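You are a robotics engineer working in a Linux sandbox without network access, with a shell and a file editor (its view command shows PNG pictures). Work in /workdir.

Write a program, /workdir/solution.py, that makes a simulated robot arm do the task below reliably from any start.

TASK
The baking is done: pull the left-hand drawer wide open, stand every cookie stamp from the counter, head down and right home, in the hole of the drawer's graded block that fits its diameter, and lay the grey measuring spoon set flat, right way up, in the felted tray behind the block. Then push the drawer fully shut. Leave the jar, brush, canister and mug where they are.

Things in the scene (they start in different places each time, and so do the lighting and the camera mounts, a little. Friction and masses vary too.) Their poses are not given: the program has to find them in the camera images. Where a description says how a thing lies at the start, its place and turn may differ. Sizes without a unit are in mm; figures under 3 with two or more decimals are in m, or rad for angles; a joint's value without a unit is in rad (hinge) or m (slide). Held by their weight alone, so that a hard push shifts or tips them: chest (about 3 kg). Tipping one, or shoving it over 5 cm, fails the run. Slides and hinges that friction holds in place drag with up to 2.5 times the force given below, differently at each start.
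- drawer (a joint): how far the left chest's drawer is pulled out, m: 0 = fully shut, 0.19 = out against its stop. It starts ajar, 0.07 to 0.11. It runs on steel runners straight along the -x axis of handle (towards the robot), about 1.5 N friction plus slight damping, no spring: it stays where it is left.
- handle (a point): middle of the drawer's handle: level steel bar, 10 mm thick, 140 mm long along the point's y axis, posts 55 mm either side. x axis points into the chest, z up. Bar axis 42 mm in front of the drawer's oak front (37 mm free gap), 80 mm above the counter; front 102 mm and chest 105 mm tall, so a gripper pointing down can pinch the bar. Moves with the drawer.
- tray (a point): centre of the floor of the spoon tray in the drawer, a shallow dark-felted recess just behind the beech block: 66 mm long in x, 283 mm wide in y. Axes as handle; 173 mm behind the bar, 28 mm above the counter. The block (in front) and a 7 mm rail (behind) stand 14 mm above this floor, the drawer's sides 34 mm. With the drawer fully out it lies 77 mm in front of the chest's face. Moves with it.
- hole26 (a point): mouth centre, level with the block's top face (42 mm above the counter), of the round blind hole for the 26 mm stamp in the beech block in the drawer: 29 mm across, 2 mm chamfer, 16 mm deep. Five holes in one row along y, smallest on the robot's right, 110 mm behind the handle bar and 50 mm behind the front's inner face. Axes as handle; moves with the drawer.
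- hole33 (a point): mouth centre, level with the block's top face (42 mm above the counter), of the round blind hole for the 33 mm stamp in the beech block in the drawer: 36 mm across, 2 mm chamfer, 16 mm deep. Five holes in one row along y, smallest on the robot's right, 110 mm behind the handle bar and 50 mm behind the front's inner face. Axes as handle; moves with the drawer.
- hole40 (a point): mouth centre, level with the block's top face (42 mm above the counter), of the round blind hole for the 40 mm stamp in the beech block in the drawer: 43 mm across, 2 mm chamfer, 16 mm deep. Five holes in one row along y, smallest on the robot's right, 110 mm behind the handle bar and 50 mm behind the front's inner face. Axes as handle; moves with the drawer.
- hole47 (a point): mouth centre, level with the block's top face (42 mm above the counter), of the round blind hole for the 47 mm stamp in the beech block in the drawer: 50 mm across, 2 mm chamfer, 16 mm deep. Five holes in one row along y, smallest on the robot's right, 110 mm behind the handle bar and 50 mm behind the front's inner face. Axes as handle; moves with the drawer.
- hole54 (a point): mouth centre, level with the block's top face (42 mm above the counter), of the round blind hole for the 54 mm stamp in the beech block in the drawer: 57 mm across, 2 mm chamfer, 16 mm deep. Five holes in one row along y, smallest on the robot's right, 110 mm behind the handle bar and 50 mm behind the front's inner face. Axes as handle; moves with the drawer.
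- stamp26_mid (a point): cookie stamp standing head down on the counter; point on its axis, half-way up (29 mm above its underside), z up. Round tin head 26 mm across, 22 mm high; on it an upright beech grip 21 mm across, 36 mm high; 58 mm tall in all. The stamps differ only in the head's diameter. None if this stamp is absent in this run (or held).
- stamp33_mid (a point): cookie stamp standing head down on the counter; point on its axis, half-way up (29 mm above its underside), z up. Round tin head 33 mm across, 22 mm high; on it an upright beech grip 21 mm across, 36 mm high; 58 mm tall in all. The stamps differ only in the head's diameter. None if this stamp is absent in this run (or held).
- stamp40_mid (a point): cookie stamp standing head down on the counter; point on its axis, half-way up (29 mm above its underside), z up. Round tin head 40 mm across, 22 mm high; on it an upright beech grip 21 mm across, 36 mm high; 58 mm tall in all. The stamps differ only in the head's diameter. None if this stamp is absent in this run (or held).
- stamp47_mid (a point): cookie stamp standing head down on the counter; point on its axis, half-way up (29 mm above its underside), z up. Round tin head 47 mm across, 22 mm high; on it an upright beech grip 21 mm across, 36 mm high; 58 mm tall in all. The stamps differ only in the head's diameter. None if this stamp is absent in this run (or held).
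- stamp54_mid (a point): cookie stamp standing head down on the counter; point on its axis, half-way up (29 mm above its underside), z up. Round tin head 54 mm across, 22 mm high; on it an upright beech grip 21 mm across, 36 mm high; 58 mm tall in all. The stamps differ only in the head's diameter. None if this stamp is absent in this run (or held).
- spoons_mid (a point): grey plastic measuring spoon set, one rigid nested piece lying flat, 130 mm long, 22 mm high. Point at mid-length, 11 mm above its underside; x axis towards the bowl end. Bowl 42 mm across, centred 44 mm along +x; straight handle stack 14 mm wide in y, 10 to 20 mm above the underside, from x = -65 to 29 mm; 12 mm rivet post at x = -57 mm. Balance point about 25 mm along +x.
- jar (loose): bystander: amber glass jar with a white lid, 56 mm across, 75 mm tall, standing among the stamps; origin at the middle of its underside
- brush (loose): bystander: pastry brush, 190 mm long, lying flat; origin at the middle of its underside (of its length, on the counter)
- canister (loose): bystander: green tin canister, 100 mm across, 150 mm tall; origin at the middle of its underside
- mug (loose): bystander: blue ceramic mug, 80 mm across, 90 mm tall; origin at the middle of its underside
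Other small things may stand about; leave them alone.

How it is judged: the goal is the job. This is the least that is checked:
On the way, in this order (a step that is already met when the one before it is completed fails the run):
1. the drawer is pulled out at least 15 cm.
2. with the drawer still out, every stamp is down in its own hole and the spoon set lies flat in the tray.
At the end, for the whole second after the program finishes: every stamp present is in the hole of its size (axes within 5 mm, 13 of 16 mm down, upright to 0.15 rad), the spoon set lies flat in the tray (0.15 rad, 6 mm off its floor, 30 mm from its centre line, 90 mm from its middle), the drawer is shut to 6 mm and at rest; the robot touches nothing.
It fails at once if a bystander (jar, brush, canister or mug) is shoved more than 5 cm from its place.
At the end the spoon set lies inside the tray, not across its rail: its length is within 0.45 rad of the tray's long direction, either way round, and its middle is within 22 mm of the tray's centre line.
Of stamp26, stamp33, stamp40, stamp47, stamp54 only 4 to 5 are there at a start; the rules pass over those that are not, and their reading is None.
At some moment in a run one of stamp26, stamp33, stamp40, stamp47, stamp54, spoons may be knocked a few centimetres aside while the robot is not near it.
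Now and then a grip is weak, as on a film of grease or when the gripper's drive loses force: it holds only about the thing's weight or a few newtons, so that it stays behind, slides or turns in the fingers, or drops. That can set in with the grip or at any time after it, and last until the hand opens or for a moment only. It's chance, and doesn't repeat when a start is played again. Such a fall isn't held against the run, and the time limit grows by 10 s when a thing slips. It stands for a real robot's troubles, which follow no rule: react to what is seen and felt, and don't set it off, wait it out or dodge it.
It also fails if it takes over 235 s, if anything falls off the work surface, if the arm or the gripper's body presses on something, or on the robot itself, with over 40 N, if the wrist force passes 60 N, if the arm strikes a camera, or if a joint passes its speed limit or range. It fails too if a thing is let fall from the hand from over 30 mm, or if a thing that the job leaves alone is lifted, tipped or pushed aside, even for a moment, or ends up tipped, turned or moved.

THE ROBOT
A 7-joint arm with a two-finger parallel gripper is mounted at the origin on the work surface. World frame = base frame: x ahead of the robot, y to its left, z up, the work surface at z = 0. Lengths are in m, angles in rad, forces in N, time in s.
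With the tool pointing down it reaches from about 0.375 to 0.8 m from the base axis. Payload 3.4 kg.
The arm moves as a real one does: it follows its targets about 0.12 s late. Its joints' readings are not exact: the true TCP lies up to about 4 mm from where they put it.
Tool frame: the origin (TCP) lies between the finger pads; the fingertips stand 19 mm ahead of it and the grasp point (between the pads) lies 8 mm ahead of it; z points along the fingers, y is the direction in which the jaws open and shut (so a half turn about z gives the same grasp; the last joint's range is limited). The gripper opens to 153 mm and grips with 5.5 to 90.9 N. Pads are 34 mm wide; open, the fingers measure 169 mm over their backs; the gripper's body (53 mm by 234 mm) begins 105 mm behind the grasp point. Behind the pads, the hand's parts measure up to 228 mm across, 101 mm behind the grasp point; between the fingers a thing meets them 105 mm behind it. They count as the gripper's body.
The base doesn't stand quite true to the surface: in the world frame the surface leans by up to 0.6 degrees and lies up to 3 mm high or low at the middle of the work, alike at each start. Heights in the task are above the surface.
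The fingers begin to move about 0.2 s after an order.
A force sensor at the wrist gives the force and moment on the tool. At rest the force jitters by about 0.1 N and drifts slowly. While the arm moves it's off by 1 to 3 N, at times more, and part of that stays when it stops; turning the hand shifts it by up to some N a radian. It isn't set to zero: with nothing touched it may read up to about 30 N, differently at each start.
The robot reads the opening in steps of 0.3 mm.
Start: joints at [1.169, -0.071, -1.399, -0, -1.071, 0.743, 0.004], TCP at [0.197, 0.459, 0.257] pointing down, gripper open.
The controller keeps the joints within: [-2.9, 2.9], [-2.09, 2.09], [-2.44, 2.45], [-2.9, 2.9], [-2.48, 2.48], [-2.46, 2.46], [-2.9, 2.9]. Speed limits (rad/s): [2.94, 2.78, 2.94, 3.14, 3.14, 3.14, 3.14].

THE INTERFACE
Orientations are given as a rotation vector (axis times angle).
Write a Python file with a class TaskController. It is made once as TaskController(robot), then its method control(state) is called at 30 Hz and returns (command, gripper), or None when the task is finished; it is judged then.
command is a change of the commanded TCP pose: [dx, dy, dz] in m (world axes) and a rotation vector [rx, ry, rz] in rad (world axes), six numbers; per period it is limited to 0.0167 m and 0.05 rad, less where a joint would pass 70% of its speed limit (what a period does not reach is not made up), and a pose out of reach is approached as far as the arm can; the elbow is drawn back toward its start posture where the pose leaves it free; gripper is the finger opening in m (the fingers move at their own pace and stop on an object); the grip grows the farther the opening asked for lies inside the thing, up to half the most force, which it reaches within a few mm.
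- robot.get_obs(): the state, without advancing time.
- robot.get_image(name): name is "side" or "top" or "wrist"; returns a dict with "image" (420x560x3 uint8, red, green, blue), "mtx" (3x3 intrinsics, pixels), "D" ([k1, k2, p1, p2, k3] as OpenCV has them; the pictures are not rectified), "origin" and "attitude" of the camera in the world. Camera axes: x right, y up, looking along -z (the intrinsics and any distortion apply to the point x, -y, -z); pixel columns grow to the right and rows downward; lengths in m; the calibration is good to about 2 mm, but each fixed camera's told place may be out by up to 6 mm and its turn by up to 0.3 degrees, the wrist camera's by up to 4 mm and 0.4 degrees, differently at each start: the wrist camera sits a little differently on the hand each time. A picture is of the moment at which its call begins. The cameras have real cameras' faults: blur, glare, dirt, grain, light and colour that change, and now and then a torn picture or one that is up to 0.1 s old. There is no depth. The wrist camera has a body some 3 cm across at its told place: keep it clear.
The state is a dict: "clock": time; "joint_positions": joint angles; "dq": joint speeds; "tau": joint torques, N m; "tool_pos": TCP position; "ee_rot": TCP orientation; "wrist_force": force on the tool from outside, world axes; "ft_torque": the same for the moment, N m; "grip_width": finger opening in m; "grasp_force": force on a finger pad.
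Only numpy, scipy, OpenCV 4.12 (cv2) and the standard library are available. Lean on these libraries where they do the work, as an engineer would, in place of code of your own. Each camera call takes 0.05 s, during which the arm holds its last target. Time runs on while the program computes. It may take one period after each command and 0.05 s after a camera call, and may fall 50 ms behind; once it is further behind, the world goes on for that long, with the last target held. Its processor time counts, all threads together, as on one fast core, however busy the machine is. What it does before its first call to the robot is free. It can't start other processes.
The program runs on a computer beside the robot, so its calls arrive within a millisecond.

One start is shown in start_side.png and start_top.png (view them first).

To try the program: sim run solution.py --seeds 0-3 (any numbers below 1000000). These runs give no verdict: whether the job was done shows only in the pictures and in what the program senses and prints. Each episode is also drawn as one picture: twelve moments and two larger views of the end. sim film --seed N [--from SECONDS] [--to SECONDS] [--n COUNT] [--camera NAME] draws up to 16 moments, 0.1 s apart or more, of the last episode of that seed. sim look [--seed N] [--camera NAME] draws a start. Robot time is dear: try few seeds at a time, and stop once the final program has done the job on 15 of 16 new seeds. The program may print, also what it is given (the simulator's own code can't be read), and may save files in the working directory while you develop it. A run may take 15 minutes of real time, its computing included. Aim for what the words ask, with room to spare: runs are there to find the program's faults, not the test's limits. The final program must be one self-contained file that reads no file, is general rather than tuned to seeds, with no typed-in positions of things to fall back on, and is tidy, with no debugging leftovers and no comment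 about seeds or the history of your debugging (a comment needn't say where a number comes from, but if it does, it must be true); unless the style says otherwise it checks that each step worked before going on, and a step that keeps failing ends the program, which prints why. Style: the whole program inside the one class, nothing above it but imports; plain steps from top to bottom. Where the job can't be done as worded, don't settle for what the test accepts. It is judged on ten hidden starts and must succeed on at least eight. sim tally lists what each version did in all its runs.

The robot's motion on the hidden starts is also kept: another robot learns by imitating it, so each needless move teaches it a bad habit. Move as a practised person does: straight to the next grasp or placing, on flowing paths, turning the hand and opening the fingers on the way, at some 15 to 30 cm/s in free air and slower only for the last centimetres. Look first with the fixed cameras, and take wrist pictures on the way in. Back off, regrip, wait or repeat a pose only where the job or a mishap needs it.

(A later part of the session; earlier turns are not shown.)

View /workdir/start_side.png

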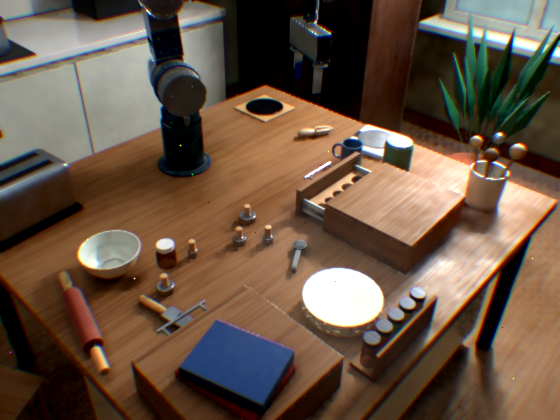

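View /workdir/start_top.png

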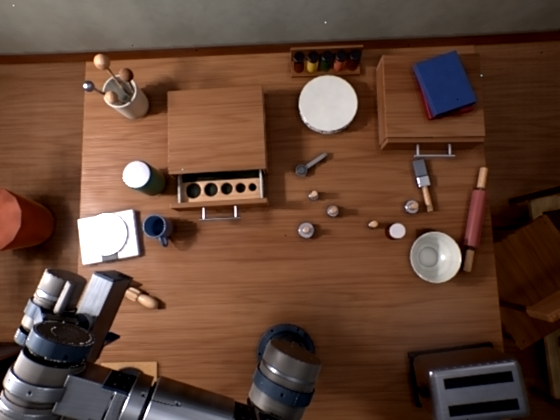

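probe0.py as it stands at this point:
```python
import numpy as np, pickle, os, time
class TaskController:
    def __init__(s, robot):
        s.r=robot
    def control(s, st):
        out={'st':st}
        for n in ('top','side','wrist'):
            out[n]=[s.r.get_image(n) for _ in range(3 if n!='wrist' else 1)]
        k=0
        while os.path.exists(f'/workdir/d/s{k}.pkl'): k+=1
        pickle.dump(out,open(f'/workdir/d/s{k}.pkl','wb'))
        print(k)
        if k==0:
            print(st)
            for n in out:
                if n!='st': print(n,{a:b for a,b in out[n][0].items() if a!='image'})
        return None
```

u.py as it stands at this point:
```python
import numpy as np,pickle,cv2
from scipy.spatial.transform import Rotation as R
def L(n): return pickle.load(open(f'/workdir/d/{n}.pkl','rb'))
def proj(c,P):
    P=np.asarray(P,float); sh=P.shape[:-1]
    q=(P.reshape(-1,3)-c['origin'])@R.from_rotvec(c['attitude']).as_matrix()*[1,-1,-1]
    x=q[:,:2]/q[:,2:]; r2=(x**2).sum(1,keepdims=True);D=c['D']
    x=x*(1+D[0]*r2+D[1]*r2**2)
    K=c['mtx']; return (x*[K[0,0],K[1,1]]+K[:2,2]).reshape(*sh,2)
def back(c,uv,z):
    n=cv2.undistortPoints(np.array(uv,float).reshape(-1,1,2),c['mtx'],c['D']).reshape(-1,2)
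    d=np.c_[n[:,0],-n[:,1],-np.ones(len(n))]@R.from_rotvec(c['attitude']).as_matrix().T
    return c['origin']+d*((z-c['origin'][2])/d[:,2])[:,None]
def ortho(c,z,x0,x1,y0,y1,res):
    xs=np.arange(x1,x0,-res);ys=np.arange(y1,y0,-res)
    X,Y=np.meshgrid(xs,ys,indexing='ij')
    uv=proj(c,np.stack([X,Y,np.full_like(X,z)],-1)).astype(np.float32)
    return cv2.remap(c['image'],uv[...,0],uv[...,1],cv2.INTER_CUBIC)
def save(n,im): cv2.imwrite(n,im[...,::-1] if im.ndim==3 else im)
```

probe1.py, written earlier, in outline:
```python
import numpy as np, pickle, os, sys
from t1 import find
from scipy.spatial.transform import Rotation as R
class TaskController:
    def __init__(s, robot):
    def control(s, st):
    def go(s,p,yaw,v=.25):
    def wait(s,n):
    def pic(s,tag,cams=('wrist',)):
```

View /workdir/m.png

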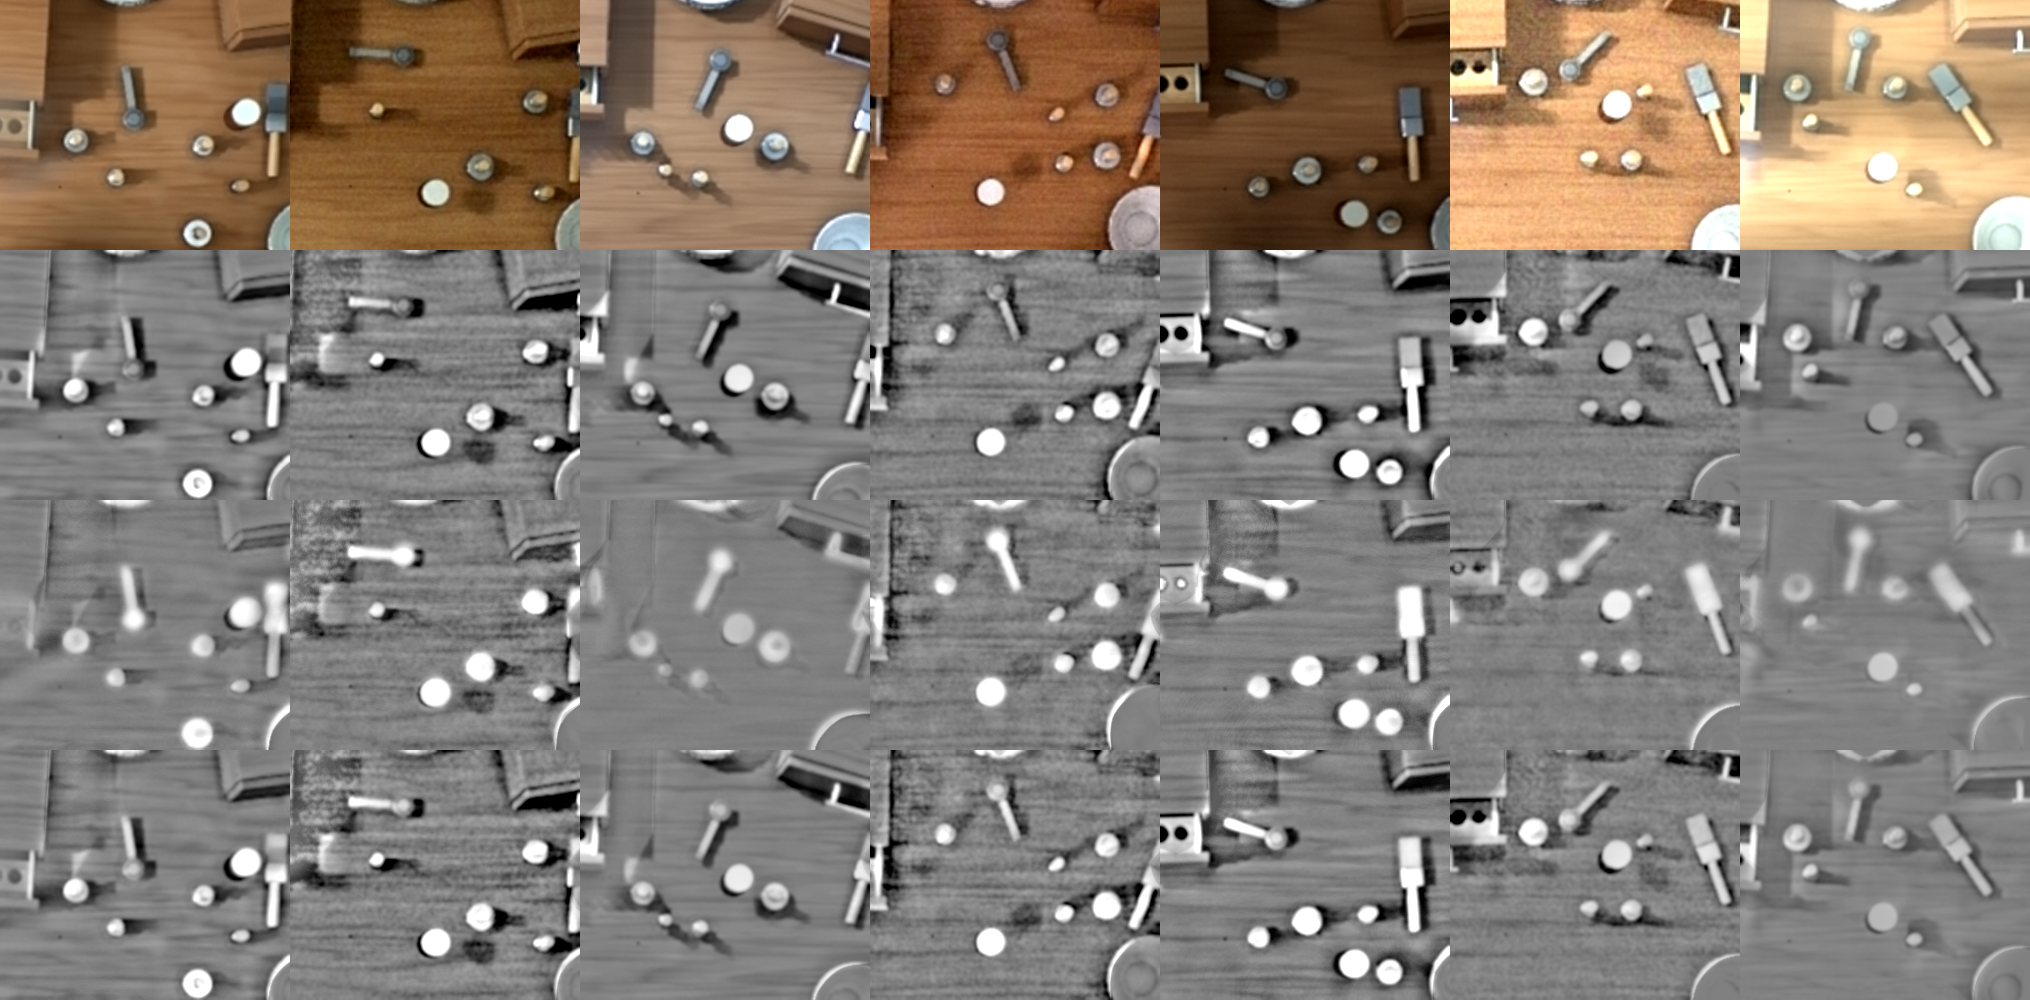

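```bash
cd /workdir; sed -i 's/range(3 if n!=.wrist. else 1)/range(2 if n=="top" else 1)/' probe0.py; sim run probe0.py --seeds 12-23 | grep -c ran; cat > t3.py <<'E'
from u import *
from scipy import ndimage as ni
import time
box=(.24,.82,-.55,.12);res=.002
def flow(c,z,box,res,w=.5,sig=1.2):
    im=ortho(c,z,*box,res)
    f=np.log(cv2.GaussianBlur(im.astype(np.float32),(0,0),sig).clip(0)+15)
    f=f[...,2]-w*f[...,0]
    gx,gy=np.gradient(f);m=np.hypot(gx,gy);n=np.hypot(m,2.5*np.median(m))
    return im,gx/n,gy/n
def corr(gx,gy,pts,nrm,res):
    h=int(abs(pts).max()/res)+2
    out=0
    for g,n in zip((gx,gy),nrm.T):
        K=np.zeros((2*h+1,2*h+1),np.float32);ij=np.rint(h-pts/res).astype(int)
        np.add.at(K,(ij[:,0],ij[:,1]),n/len(pts))
        out=out+cv2.filter2D(g,-1,K,borderType=cv2.BORDER_CONSTANT)
    return out
a=np.linspace(0,2*np.pi,96,endpoint=False);U=np.c_[np.cos(a),np.sin(a)]
def spoon(c):
    im,gx,gy=flow(c,.018,box,res,1.)
    u=U[U[:,0]>-.9][::2];t=np.linspace(-.065,.022,30);o=np.ones(30)
    P=np.r_[u*.021+[.044,0],np.c_[t,.008*o],np.c_[t,-.008*o],[[-.065,0]]*4];N=np.r_[u,np.c_[0*o,o],np.c_[0*o,-o],[[-1,0]]*4]
    best=[]
    for yaw in np.arange(0,6.28,.1):
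        M=R.from_euler('z',yaw).as_matrix()[:2,:2]
        _,v,_,l=cv2.minMaxLoc(corr(gx,gy,P@M.T,N@M.T,res));best.append((v,l,yaw))
    return max(best)
if __name__=='__main__':
  I=[]
  for k in range(24):
    c=L(f's{k}')['top'][0]
    t=time.time()
    im,gx,gy=flow(c,.035,box,res)
    rr=np.arange(.011,.034,.00175)
    S=np.array([corr(gx,gy,U*r,U,res) for r in rr]);s=S.max(0)
    pk=np.argwhere((s==ni.maximum_filter(s,21))&(s>.45));t1=time.time()
    v,l,yaw=spoon(c);print(k,t1-t,time.time()-t1,v)
    im=cv2.resize(im,None,fx=1.2,fy=1.2)
    cv2.putText(im,'S%.2f'%v,(int(l[0]*1.2),int(l[1]*1.2)),0,.4,(0,255,255),1)
    for i,j in pk:
        r=rr[S[:,i,j].argmax()];p=(int(j*1.2),int(i*1.2))
        cv2.putText(im,'%d/%d'%(s[i,j]*100,r*2000),(p[0]-20,p[1]-14),0,.42,(0,255,0) if s[i,j]>.7 else (0,0,255),1)
    I.append(im)
  save('m.png',np.vstack([np.hstack(I[i:i+5]) for i in range(0,20,5)]))
E
python3 t3.py
```

View /workdir/m.png

```text
12
0 0.8592886924743652 3.816577196121216 0.9342052340507507
1 0.8344821929931641 3.7760016918182373 0.9486074447631836
2 0.8375766277313232 3.6921589374542236 0.950371265411377
3 0.8049228191375732 3.6042068004608154 0.875135064125061
4 0.9587090015411377 3.7381553649902344 0.9293853044509888
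5 0.8760511875152588 3.665165424346924 0.9285160899162292
6 0.8008720874786377 3.5790369510650635 0.88701331615448
7 0.7993419170379639 3.57190203666687 0.9382073879241943
8 0.800361156463623 3.5903055667877197 0.9442456960678101
9 0.8664381504058838 3.63070011138916 0.8886984586715698
10 1.0084609985351562 3.7050411701202393 0.9508384466171265
11 0.8100275993347168 3.630093574523926 0.9299851655960083
12 0.8272264003753662 3.792464017868042 0.9327051639556885
13 0.8211684226989746 3.6580026149749756 0.948156476020813
14 0.8227307796478271 3.817579984664917 0.9049868583679199
15 0.8296191692352295 3.729055166244507 0.9272489547729492
16 0.8434925079345703 3.6223886013031006 0.8921540975570679
17 0.8923139572143555 3.6401560306549072 0.9512349963188171
18 0.860248327255249 3.9129679203033447 0.9431922435760498
19 0.8518354892730713 3.933246612548828 0.9233183860778809
20 1.0453376770019531 3.792905807495117 0.9391626119613647
21 0.8765673637390137 4.093465566635132 0.9433494210243225
22 0.908026933670044 4.225642919540405 0.960537314414978
23 0.9287292957305908 3.9722211360931396 0.9404999613761902
```

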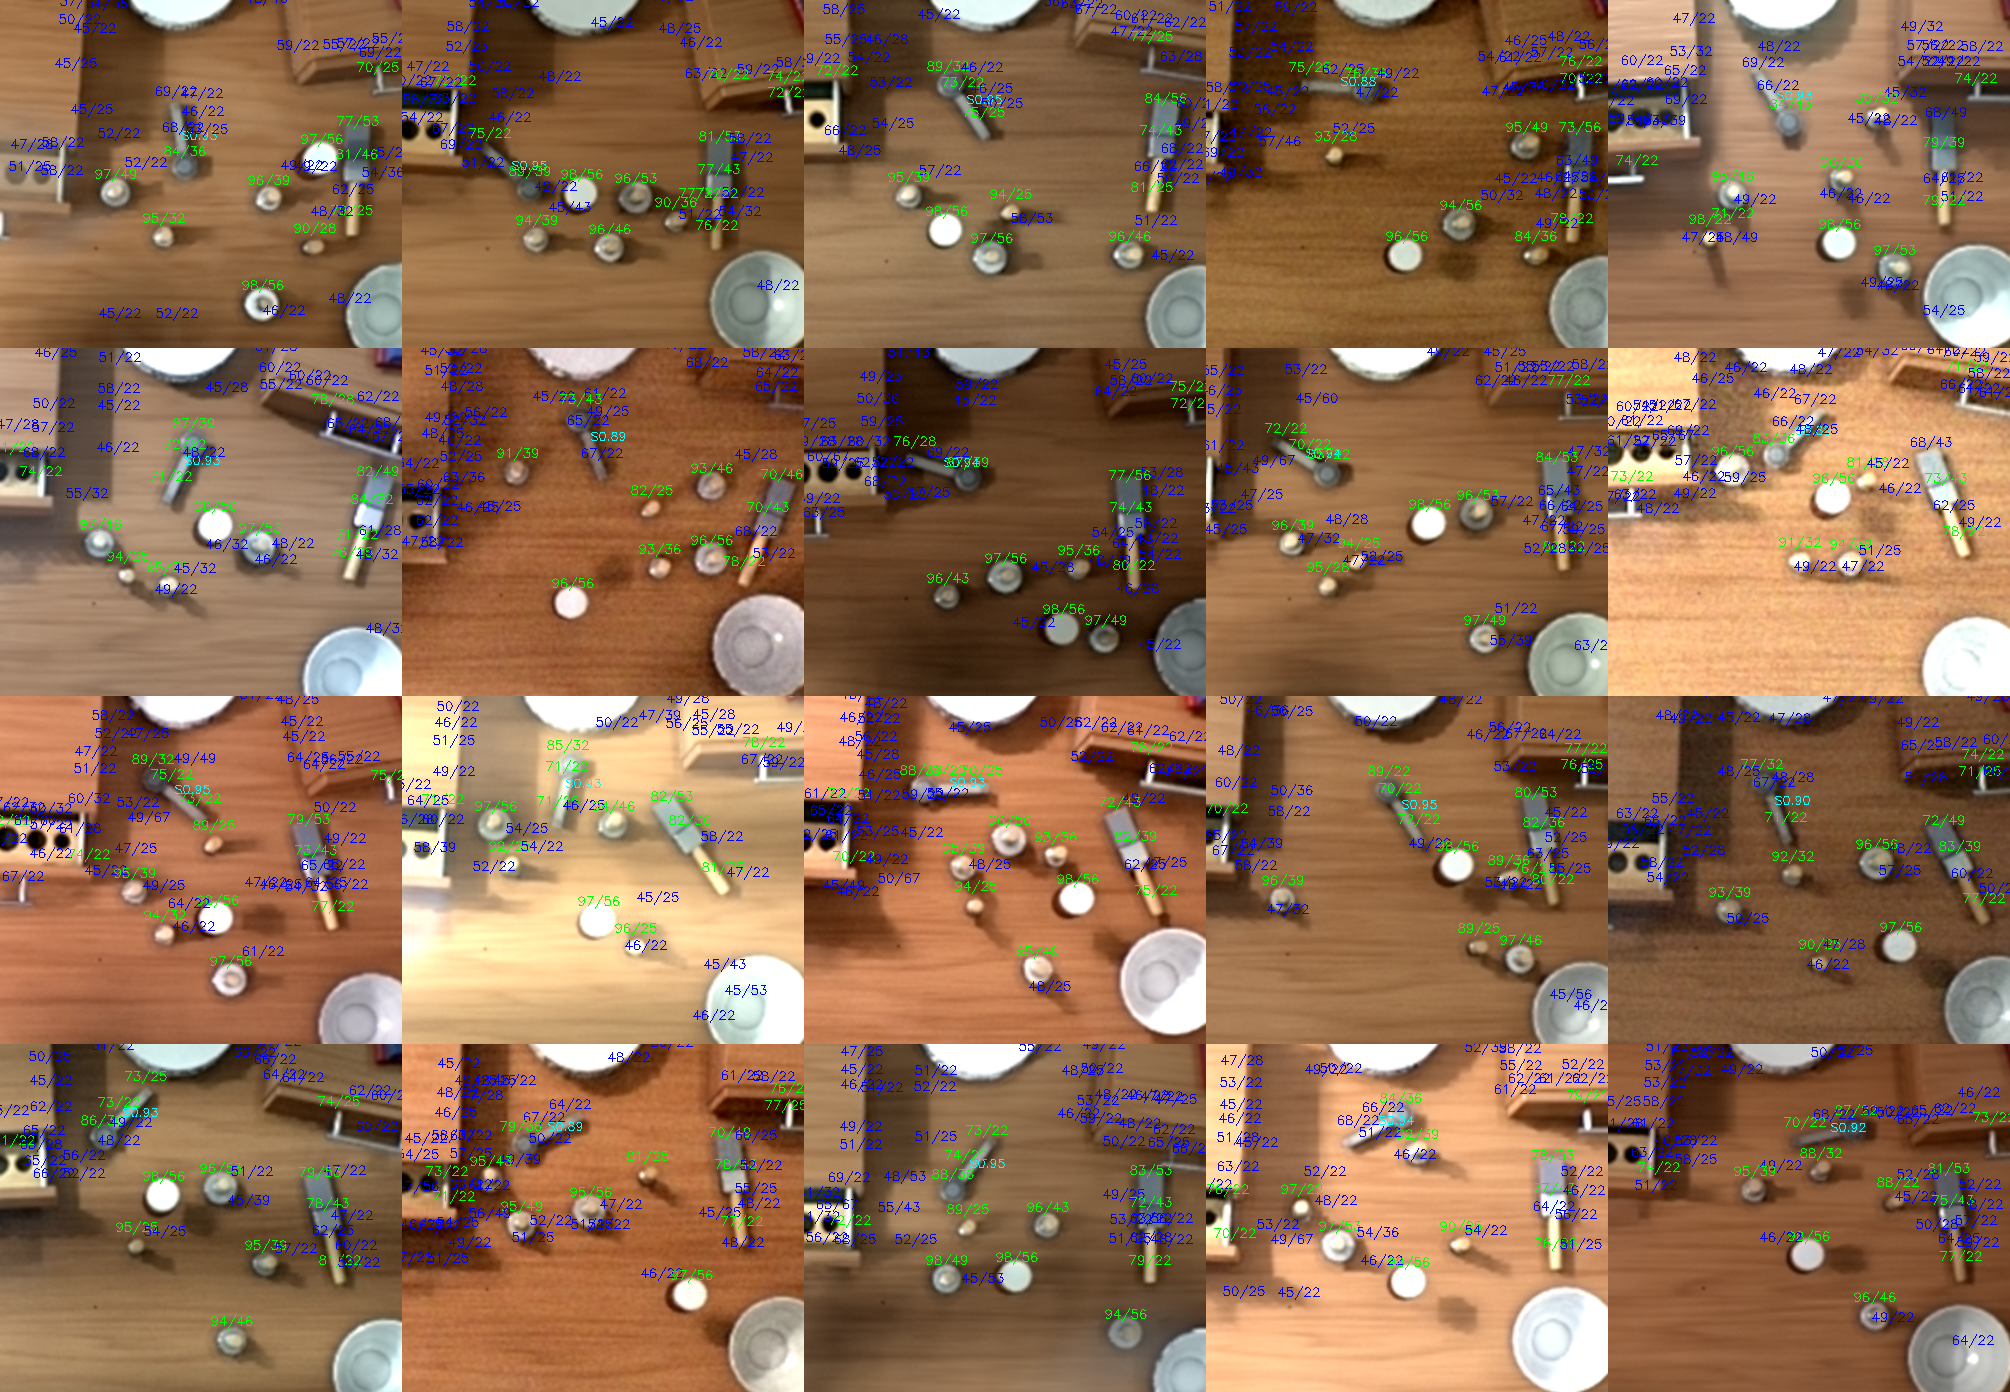

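```bash
cd /workdir; cat > probe2.py <<'E'
import numpy as np, pickle, os, sys, cv2
sys.path.insert(0,'/workdir')
from probe1 import TaskController as B
import t3
from scipy import ndimage as ni
cv2.setNumThreads(1)
class TaskController(B):
    def run(s):
        s.pic('start',('top','side'))
        c=s.pics[0][2];box=t3.box;res=.003
        im,gx,gy=t3.flow(c,.035,box,res,sig=.8)
        rr=np.arange(.011,.034,.0035)
        S=np.array([t3.corr(gx,gy,t3.U*r,t3.U,res) for r in rr]);m=S.max(0)
        pk=np.argwhere((m==ni.maximum_filter(m,15))&(m>.88))
        P=[(box[1]-i*res,box[3]-j*res,rr[S[:,i,j].argmax()]) for i,j in pk]
        P=sorted([p for p in P if p[2]<.026],key=lambda p:p[2])[:3]
        print(np.round(P,3));s.grip=.05;yaw=-np.pi/2
        yield from s.go([.5,0,.2],yaw,.35)
        for x,y,r in P:
            yield from s.go([x,y,.14],yaw);s.pic('mv');yield from s.wait(5);s.pic('hover')
            yield from s.go([x,y,.048],yaw,.15);yield from s.wait(3);s.pic('low')
            s.grip=0;yield from s.wait(14);s.pic('closed')
            yield from s.go([x,y,.07],yaw,.15);yield from s.wait(4);s.pic('lift')
            yield from s.go([x,y,.049],yaw,.15);s.grip=.05;yield from s.wait(14)
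            yield from s.go([x,y,.14],yaw)
        s.grip=.02
        for x,y in ((.40,.10),(.68,-.05)) if len(P)>2 else ():
            pass
        k=0
        while os.path.exists(f'/workdir/d/e{k}.pkl'): k+=1
        pickle.dump((s.pics,s.log),open(f'/workdir/d/e{k}.pkl','wb'));print(k)
E
time sim run probe2.py --seeds 1-4;  python3 -c "
from u import *
rows=[]
for k in range(1,5):
  P,log=L(f'e{k}')
  I=[p[2]['image'][170:330,230:390] for p in P if p[1]=='wrist' and p[0]!='mv']
  print([(p[0],round(p[3]['grip_width'],4)) for p in P if p[0]=='closed'])
  I+=[I[0]*0]*(12-len(I));rows+=[np.hstack(I[:6]),np.hstack(I[6:])]
save('m.png',cv2.resize(np.vstack(rows),None,fx=1.7,fy=1.7,interpolation=cv2.INTER_CUBIC))
"
```

View /workdir/m.png

```text
seed 1: ran (18.55 s)
  peaks (forces smoothed over 0.04 s; joint_speed as a share of its limit): {'wrist_N': 25.55, 'joint_speed': 0.34}
  printed:
    [[ 0.424 -0.048  0.011]
     [ 0.52  -0.267  0.018]
     [ 0.496 -0.087  0.022]]
    4
seed 2: ran (14.22 s, 0.06 s of it while the program computed)
  peaks (forces smoothed over 0.04 s; joint_speed as a share of its limit): {'wrist_N': 22.22, 'joint_speed': 0.34}
  printed:
    [[ 0.562 -0.093  0.014]
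     [ 0.577 -0.411  0.025]]
    1
seed 3: ran (19.4 s, 0.05 s of it while the program computed)
  peaks (forces smoothed over 0.04 s; joint_speed as a share of its limit): {'wrist_N': 24.49, 'joint_speed': 0.34}
  printed:
    [[ 0.466 -0.222  0.011]
     [ 0.679 -0.117  0.018]
     [ 0.493 -0.054  0.018]]
    3
seed 4: ran (17.33 s, 0.05 s of it while the program computed)
  peaks (forces smoothed over 0.04 s; joint_speed as a share of its limit): {'wrist_N': 27.15, 'joint_speed': 0.34}
  printed:
    [[ 0.505 -0.09   0.018]
     [ 0.421 -0.102  0.022]
     [ 0.409 -0.225  0.025]]
    2
seed 1 drawn, picture: /workdir/pics/film_29_1.png
seed 2 drawn, picture: /workdir/pics/film_29_2.png
seed 3 drawn, picture: /workdir/pics/film_29_3.png
seed 4 drawn, picture: /workdir/pics/film_29_4.png
4 run
[('closed', 0.0202), ('closed', 0.0202)]
[('closed', 0.0041), ('closed', 0.0202), ('closed', 0.0202)]
[('closed', 0.0202), ('closed', 0.0041), ('closed', 0.0202)]
[('closed', 0.0202), ('closed', 0.0188), ('closed', 0.0202)]

real	0m32.435s
user	0m0.052s
sys	0m0.015s
```

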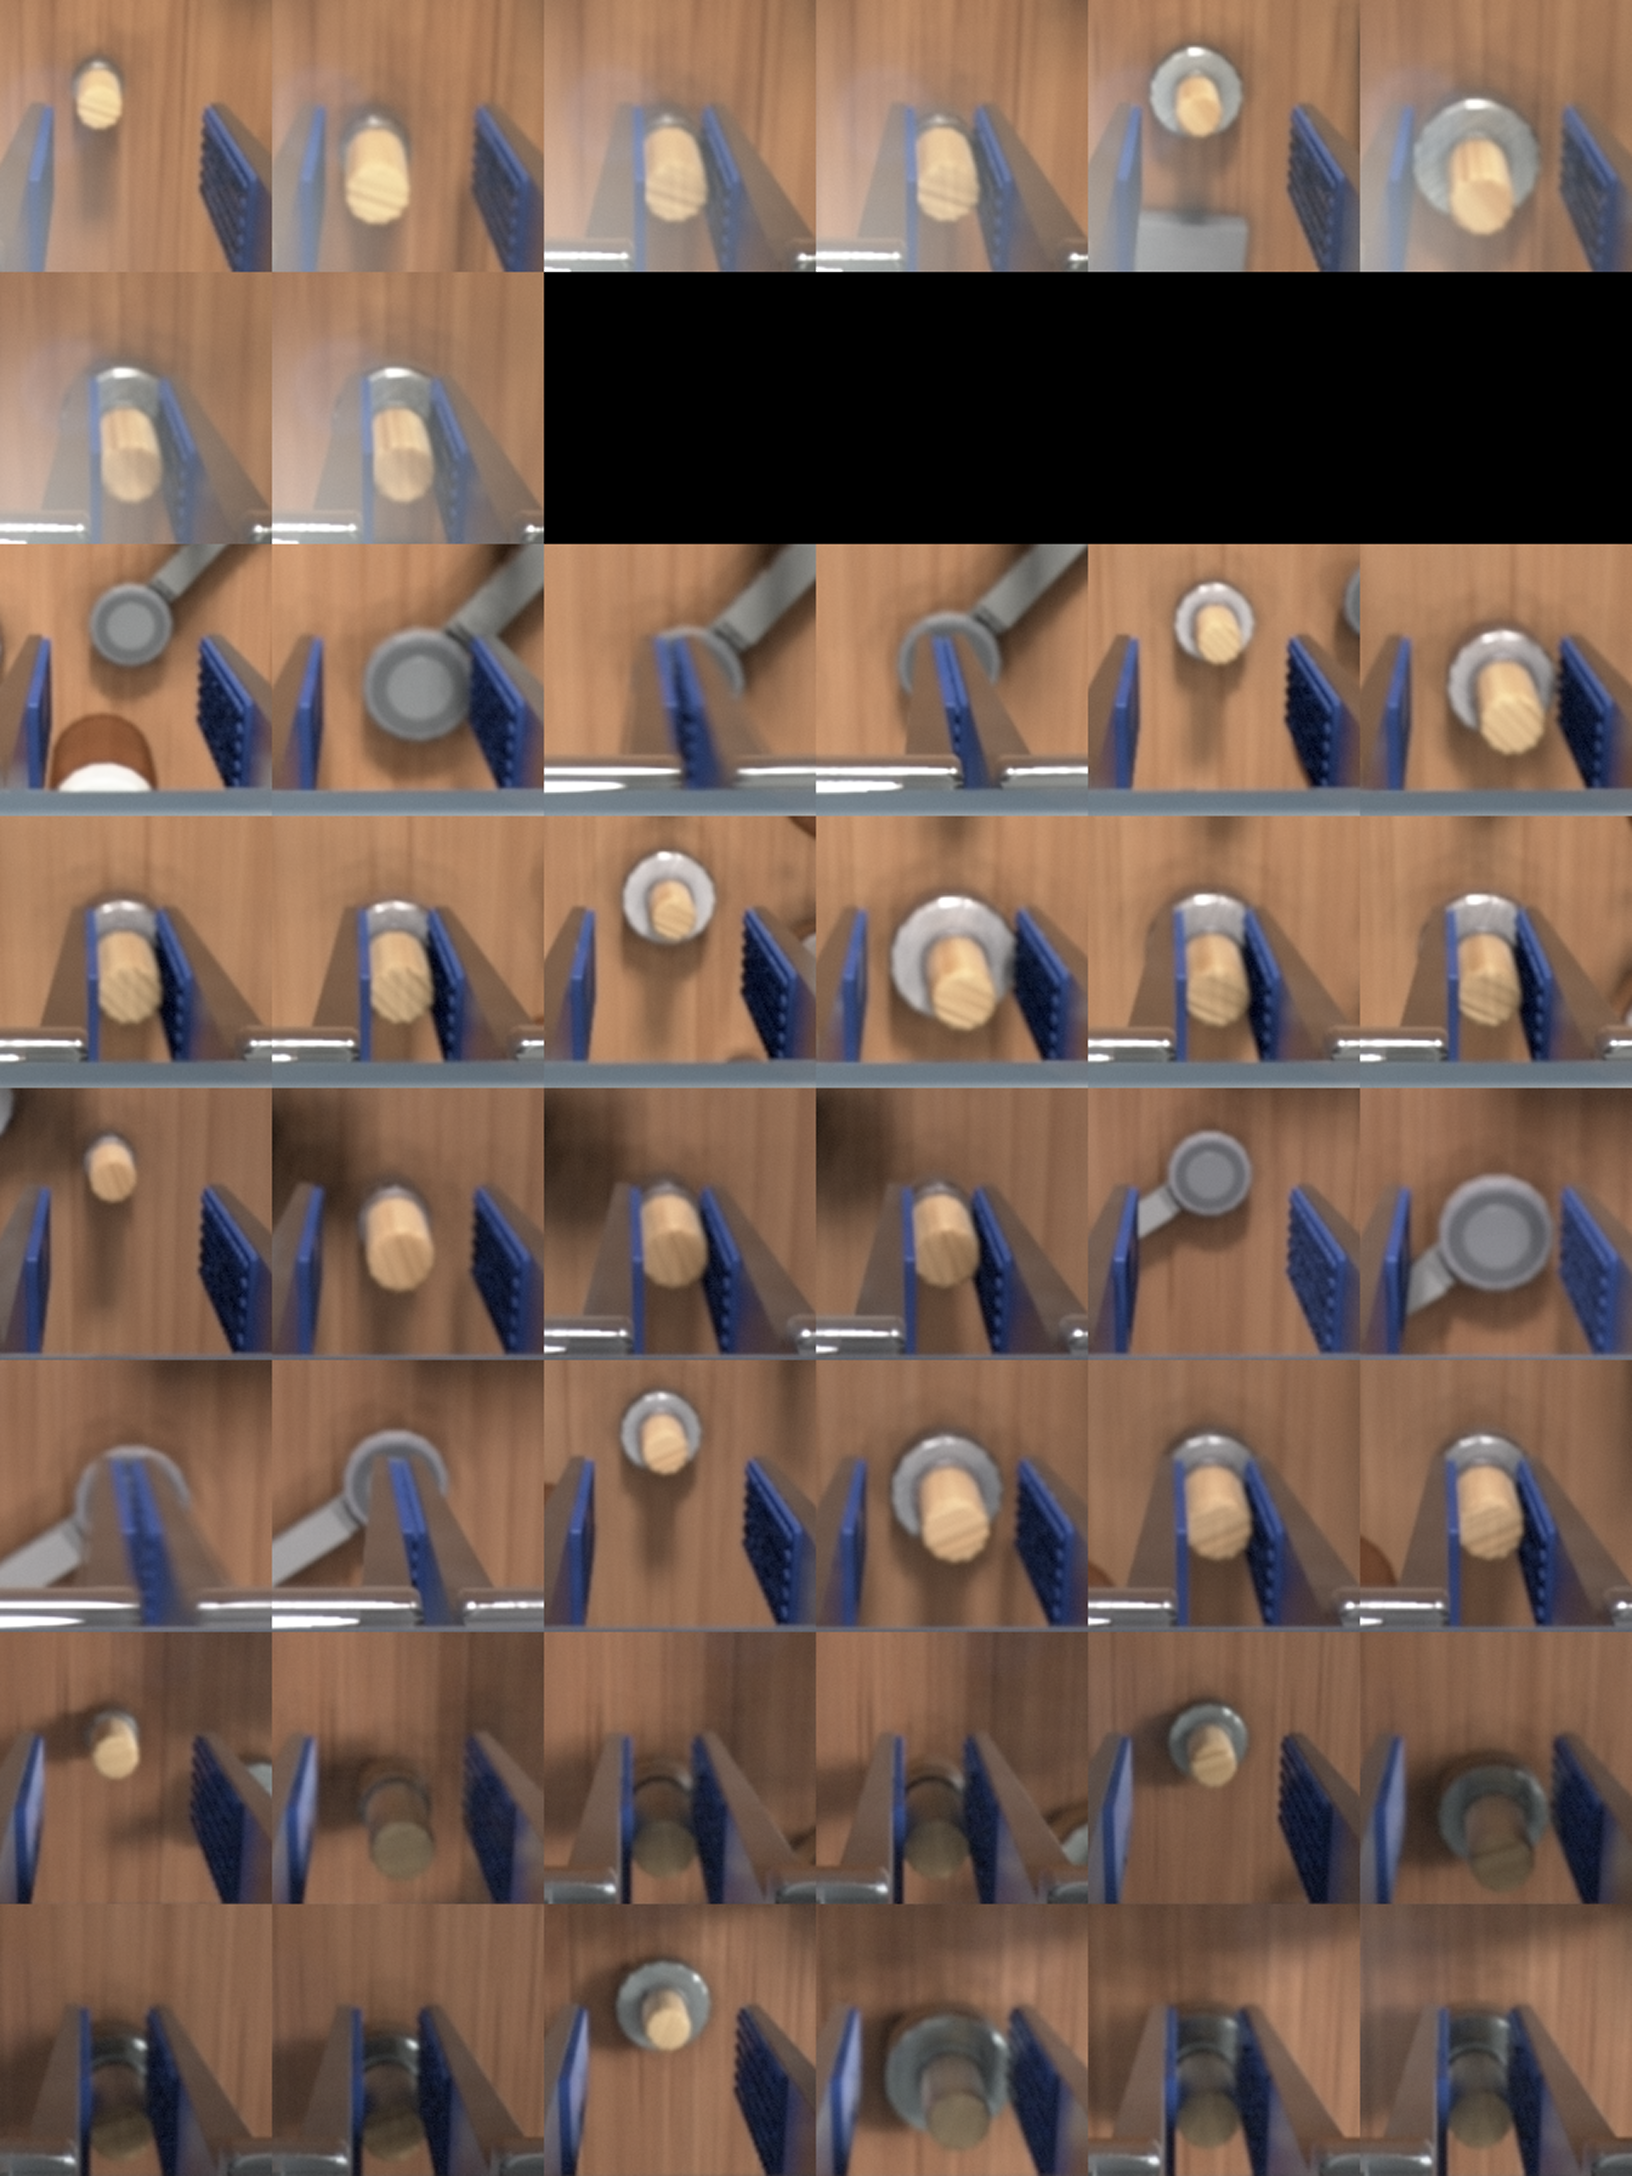

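```bash
cd /workdir; cat > t4.py <<'E'
from u import *
rows=[]
def tool(st,P): return st['tool_pos']+R.from_rotvec(st['ee_rot']).apply(P)
def show(c,st,x0,x1):
    im=cv2.resize(c['image'][210:345,x0:x1],None,fx=4,fy=4,interpolation=cv2.INTER_CUBIC)
    w=st['grip_width']/2
    for s in(-1,1):
        P=np.array([[-.017,s*w,.019],[.017,s*w,.019],[.017,s*w,-.003],[-.017,s*w,-.003]])
        uv=(proj(c,tool(st,P))-[x0,210]+.5)*4-.5
        cv2.polylines(im,[uv.astype(np.int32)],True,(0,255,0),1)
    return im
for k in (1,2,4):
    P,_=L(f'e{k}');p=[p for p in P if p[0]=='hover'][0]
    d=L(f's{k}')
    rows.append(np.hstack([show(p[2],p[3],200,420),show(d['wrist'][0],d['st'],90,200),show(d['wrist'][0],d['st'],420,530)]))
save('m.png',np.vstack(rows))
E
python3 t4.py
```

View /workdir/m.png

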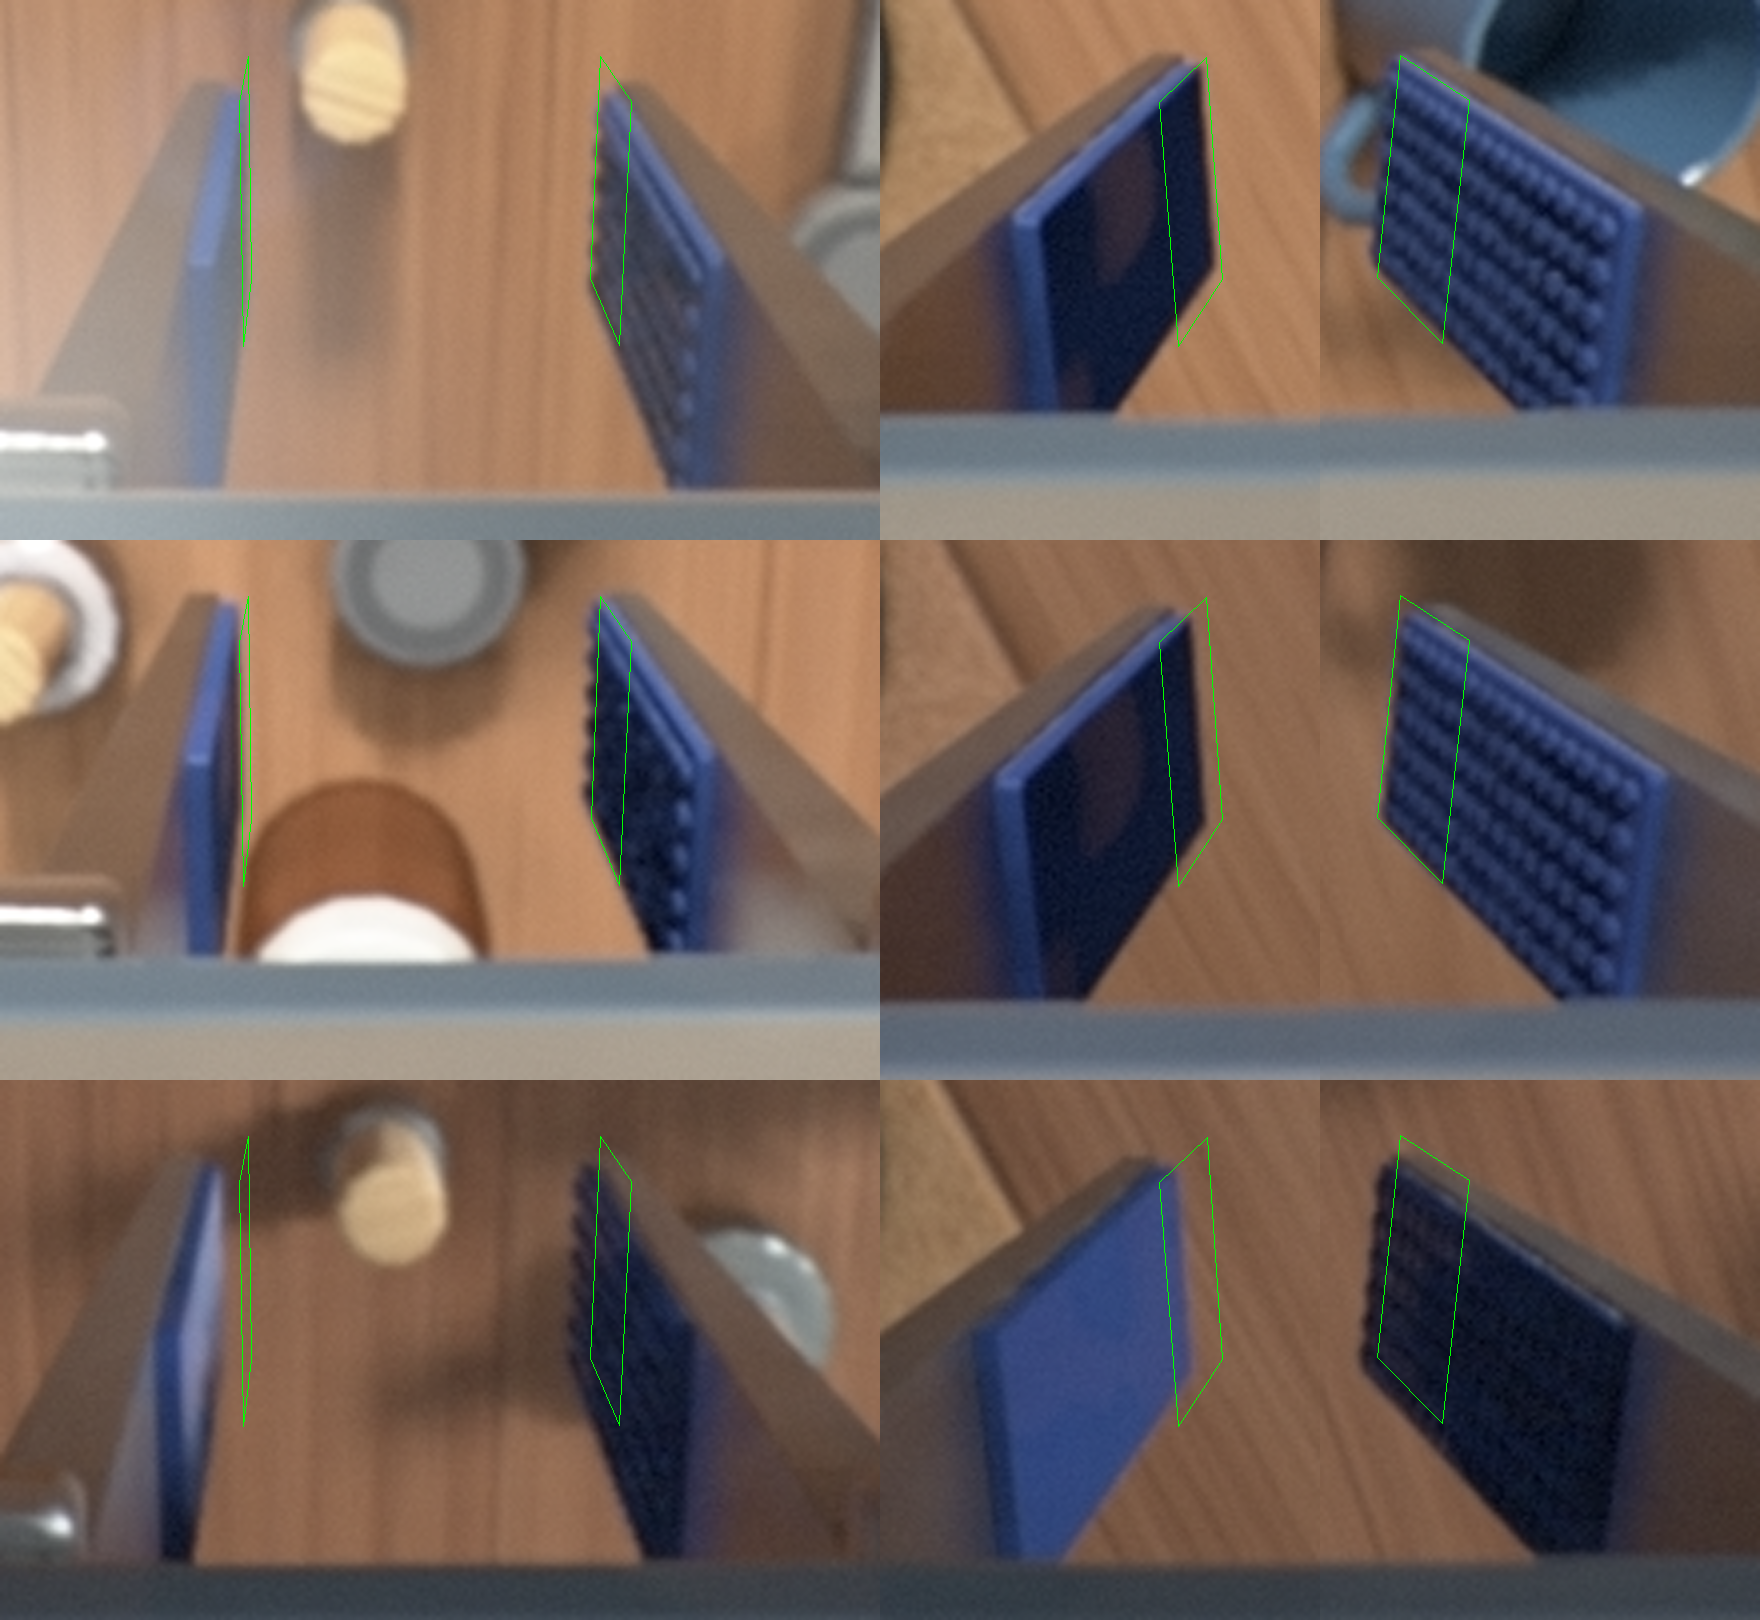

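```bash
cd /workdir; cat > t5.py <<'E'
from u import *
from scipy.optimize import least_squares
from scipy.ndimage import map_coordinates
def fit(c,f,outline,p,sig,reaches,keep=None,draw=None):
    p0=np.array(p,float);p=p0.copy()
    for r in reaches:
        P,T=outline(p);uv=proj(c,P);t=proj(c,P+1e-4*T)-uv;t/=np.linalg.norm(t,axis=1)[:,None];n=np.c_[-t[:,1],t[:,0]]
        s=np.arange(-r,r+.01,.25);q=uv[:,None]+n[:,None]*s[:,None]
        g=-np.gradient(map_coordinates(f,[q[...,1],q[...,0]],order=1,mode='nearest'),axis=1)
        w=np.clip(g-.6*g.max(1,keepdims=True),0,None)*(abs(s-s[g.argmax(1)][:,None])<2.5)+1e-12
        e=uv+n*((w@s)/w.sum(1))[:,None];ok=(g.max(1)>.25*np.percentile(g.max(1),75))&(uv[:,1]>4)&(uv[:,1]<315)
        if keep is not None: ok&=keep(uv)
        res=least_squares(lambda p:np.r_[((proj(c,outline(p)[0])-e)*n).sum(1)[ok],(p-p0)/sig],p,loss='cauchy',f_scale=max(.5,r/5),x_scale=sig);p=res.x
    return p,np.median(abs(res.fun)),e[ok]
def chroma(c):
    f=np.log(cv2.GaussianBlur(c['image'].astype(np.float32),(0,0),.8)+15);return f[...,2]-f[...,0]
def pads(c,st):
    Rt=R.from_rotvec(st['ee_rot']);w=st['grip_width']/2
    P=[];T=[]
    for s in(-1,1):
        P+=[[x,s*w,.019] for x in np.linspace(-.013,.014,14)]+[[.017,s*w,z] for z in np.linspace(.016,-.008,14)]
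        T+=[[s,0,0]]*14+[[0,0,-s]]*14
    P=np.array(P);T=Rt.apply(T)
    out=[]
    for sg in (1,-1):
        out.append(fit(c,chroma(c),lambda p:(st['tool_pos']+Rt.apply(P+p),sg*T),[0,0,0],np.array([.004]*3),(14,6,3)))
    return out
if __name__=='__main__':
  for k in range(24):
    d=L(f's{k}');print(k,[((o[0]*1e3).round(1),round(o[1],2)) for o in pads(d['wrist'][0],d['st'])])
  for k in range(5):
    for p in L(f'e{k}')[0]:
        if p[0] in('hover','handle','up'):print(k,[((o[0]*1e3).round(1),round(o[1],2)) for o in pads(p[2],p[3])])
  a=np.linspace(0,2*np.pi,48,endpoint=False);U=np.c_[np.cos(a),np.sin(a),0*a];T=np.c_[-np.sin(a),np.cos(a),0*a]
  P=L('e0')[0]
  for i in (3,8,9,10,11):
    c=P[i][2];f=-cv2.GaussianBlur(c['image'][...,0].astype(np.float32),(0,0),.7);print(P[i][0])
    x0=.534 if i==3 else .424
    Q=[]
    for y,r in zip([-.112,-.069,-.019,.038,.102],np.array([29,36,43,50,57])/2000):
        c0=np.array([x0+.06*y,.168+y,0])
        near=U@(c['origin']-c0)>r
        def o(p): return np.array([p[0],p[1],0])+U*p[2]+np.where(near,.04,.026)[:,None]*[0,0,1],T
        if not 0<proj(c,c0+[0,0,.04])[1]<300: continue
        p,e,_=fit(c,f,o,[c0[0],c0[1],r],np.array([.01,.01,.003]),(12,6,3));print(r*2000,(p*1e3).round(2),round(e,2))
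E
python3 t5.py; python3 -c "
from u import *
for p in L('e0')[0]: print(p[0],p[3]['joint_positions'].round(2))"
```

```text
0 [(array([ -9.3,   3.2, -22.1]), np.float64(0.87)), (array([-0.1,  0.7, -5.1]), np.float64(0.26))]
1 [(array([-11.8,   4.3, -14.7]), np.float64(0.65)), (array([-3.2,  1.5, -1.4]), np.float64(0.2))]
2 [(array([-10.9,   4.5, -18.9]), np.float64(0.43)), (array([-2.4,  1.6, -6.1]), np.float64(0.14))]
3 [(array([ -1.6,   5.3, -11.2]), np.float64(0.3)), (array([ 0.1,  0.5, -3.9]), np.float64(0.05))]
4 [(array([-1.6, -8. , -1.4]), np.float64(0.91)), (array([-0.4,  3.3, -4.1]), np.float64(0.32))]
5 [(array([-1.5, -7.3, -1.7]), np.float64(1.26)), (array([-4.8, -0.1, -2.5]), np.float64(0.22))]
6 [(array([ -7. ,   1. , -17.5]), np.float64(0.84)), (array([-1.6,  0.6, -6.6]), np.float64(0.18))]
7 [(array([ 2.5, -5.7, -3.8]), np.float64(0.92)), (array([-1.4,  2.8, -4.9]), np.float64(0.15))]
8 [(array([ -8.4,   2.1, -22.3]), np.float64(0.88)), (array([-1.9,  2.4, -4.9]), np.float64(0.21))]
9 [(array([-0.5, -7.2,  0.3]), np.float64(0.91)), (array([-2.3, -0.9, -5. ]), np.float64(0.09))]
10 [(array([-3.3, -3.3, -1.6]), np.float64(1.21)), (array([-0.4,  4.2, -2.5]), np.float64(0.23))]
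11 [(array([ -9. ,   1.9, -19.2]), np.float64(0.8)), (array([ 0.6, -0.6, -3.3]), np.float64(0.24))]
12 [(array([ 2.1, -8.3,  0.3]), np.float64(0.54)), (array([-3. ,  1.3, -6.2]), np.float64(0.07))]
13 [(array([-2.6, -3.7,  0. ]), np.float64(0.37)), (array([-2.4,  4.5, -6.5]), np.float64(0.18))]
14 [(array([  2.7, -10.3,  -0.9]), np.float64(0.39)), (array([-2.4, -1.4, -6. ]), np.float64(0.13))]
15 [(array([-1.5, -8.3, -0.1]), np.float64(1.2)), (array([-0.4,  0.1, -4.4]), np.float64(0.2))]
16 [(array([ 2.8, -5. , -1.7]), np.float64(0.86)), (array([ 0.3,  1.3, -6. ]), np.float64(0.21))]
17 [(array([-4.3, -4.6, -4.7]), np.float64(0.89)), (array([-4.2,  2.3, -7. ]), np.float64(0.38))]
18 [(array([ 1.7, -5.3, -4.7]), np.float64(1.01)), (array([ 0.5,  0.4, -6.6]), np.float64(0.2))]
19 [(array([ -9.5,   2.8, -13.9]), np.float64(0.52)), (array([-1.6,  3.6, -4.6]), np.float64(0.37))]
20 [(array([ -8.9,   2.3, -24.2]), np.float64(0.7)), (array([-2.3,  1.4, -6. ]), np.float64(0.12))]
21 [(array([ -8. ,   1.1, -22. ]), np.float64(1.39)), (array([-3.9,  1.1, -6.3]), np.float64(0.19))]
22 [(array([-10. ,   0.7, -17.4]), np.float64(0.99)), (array([-1.4,  1. , -2.5]), np.float64(0.21))]
23 [(array([-10.4,   1. , -22.8]), np.float64(0.81)), (array([-1.1,  1.1, -8. ]), np.float64(0.35))]
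0 [(array([  0. ,   4.2, -47.6]), np.float64(1.0)), (array([-1.8,  1. , -7.5]), np.float64(0.24))]
0 [(array([-35.7,   2. , -47.3]), np.float64(0.08)), (array([ -2.6,   1.2, -10.5]), np.float64(0.32))]
1 [(array([-24.1,   3.9, -45.8]), np.float64(0.83)), (array([-0.5,  0.6, -7. ]), np.float64(0.16))]
1 [(array([-35.9,   2. , -43.3]), np.float64(0.1)), (array([ 0.1,  0.6, -6.4]), np.float64(0.17))]
2 [(array([-23.9,   3.7, -52.7]), np.float64(1.25)), (array([-7. ,  1.8, -9. ]), np.float64(0.14))]
2 [(array([-23.4,   3.5, -55.4]), np.float64(1.03)), (array([-6.3,  1.7, -9.4]), np.float64(0.28))]
2 [(array([-23.4,   3.2, -54.1]), np.float64(1.7)), (array([-6.9,  1.6, -8.8]), np.float64(0.11))]
3 [(array([-19.2,   3.8, -50.1]), np.float64(1.73)), (array([ -5.7,   1.7, -12.9]), np.float64(0.15))]
3 [(array([-29.5,   3.2, -41.6]), np.float64(1.56)), (array([-4.9,  1.7, -9.8]), np.float64(0.2))]
3 [(array([-18.6,   3.7, -49.1]), np.float64(1.43)), (array([ -5.7,   1.8, -12.6]), np.float64(0.16))]
4 [(array([-26.9,   5.3, -51.1]), np.float64(1.21)), (array([-2.9,  3.9, -7.1]), np.float64(0.5))]
4 [(array([-0.7, -8.6,  7.3]), np.float64(0.69)), (array([-1.7,  3.3, -5.9]), np.float64(0.25))]
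4 [(array([-0.5, -5.5,  6.7]), np.float64(0.38)), (array([-2.8,  3.7, -7.6]), np.float64(0.37))]
handle
36.0 [541.62  95.32  13.09] 0.6
43.0 [529.51 135.29  20.87] 0.16
50.0 [532.7  192.06  24.49] 0.17
57.0 [536.14 255.72  28.02] 0.15
up
36.0 [421.07  92.37  17.33] 0.13
43.0 [423.81 142.27  20.83] 0.14
50.0 [426.97 199.11  24.41] 0.14
57.0 [430.42 262.85  27.9 ] 0.13
holes
36.0 [419.56  92.    17.47] 0.16
43.0 [422.43 141.97  20.93] 0.15
50.0 [425.75 198.86  24.58] 0.19
57.0 [429.41 263.61  28.62] 0.15
holes2
43.0 [422.26 142.04  20.87] 0.21
50.0 [425.74 199.03  24.53] 0.21
57.0 [429.53 263.24  28.14] 0.46
st
29.0 [414.9   50.05  13.91] 0.26
36.0 [417.45  92.91  17.63] 0.37
43.0 [418.71 144.52  23.09] 0.69
start [ 1.17 -0.07 -1.4   0.   -1.07  0.74  0.  ]
start [ 1.17 -0.07 -1.4   0.   -1.07  0.74  0.  ]
mv [ 0.39 -0.19 -1.69  0.   -1.09  0.55 -1.12]
handle [ 0.38 -0.19 -1.69  0.   -1.08  0.55 -1.13]
handle2 [ 0.38 -0.14 -1.8   0.   -1.03  0.45 -1.13]
closed [ 0.38 -0.14 -1.8   0.   -1.03  0.46 -1.13]
open [ 0.52 -0.45 -2.04  0.   -1.18  0.38 -1.  ]
open [ 0.52 -0.45 -2.04  0.   -1.18  0.38 -1.  ]
up [ 0.51 -0.48 -1.95  0.   -1.22  0.45 -1.  ]
holes [ 0.38 -0.18 -1.73  0.   -1.07  0.53 -1.13]
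holes2 [ 0.38 -0.16 -1.79  0.   -1.04  0.47 -1.13]
st [ 0.   -0.07 -1.55  0.   -1.03  0.63 -1.51]
st [-0.29 -0.   -1.49  0.   -1.01  0.65 -1.8 ]
st [-0.29  0.03 -1.6   0.   -0.96  0.55 -1.8 ]
st [-0.51  0.18 -1.45  0.   -0.9   0.61 -2.02]
st [-0.16  0.33 -1.25  0.   -0.85  0.71 -1.67]
```

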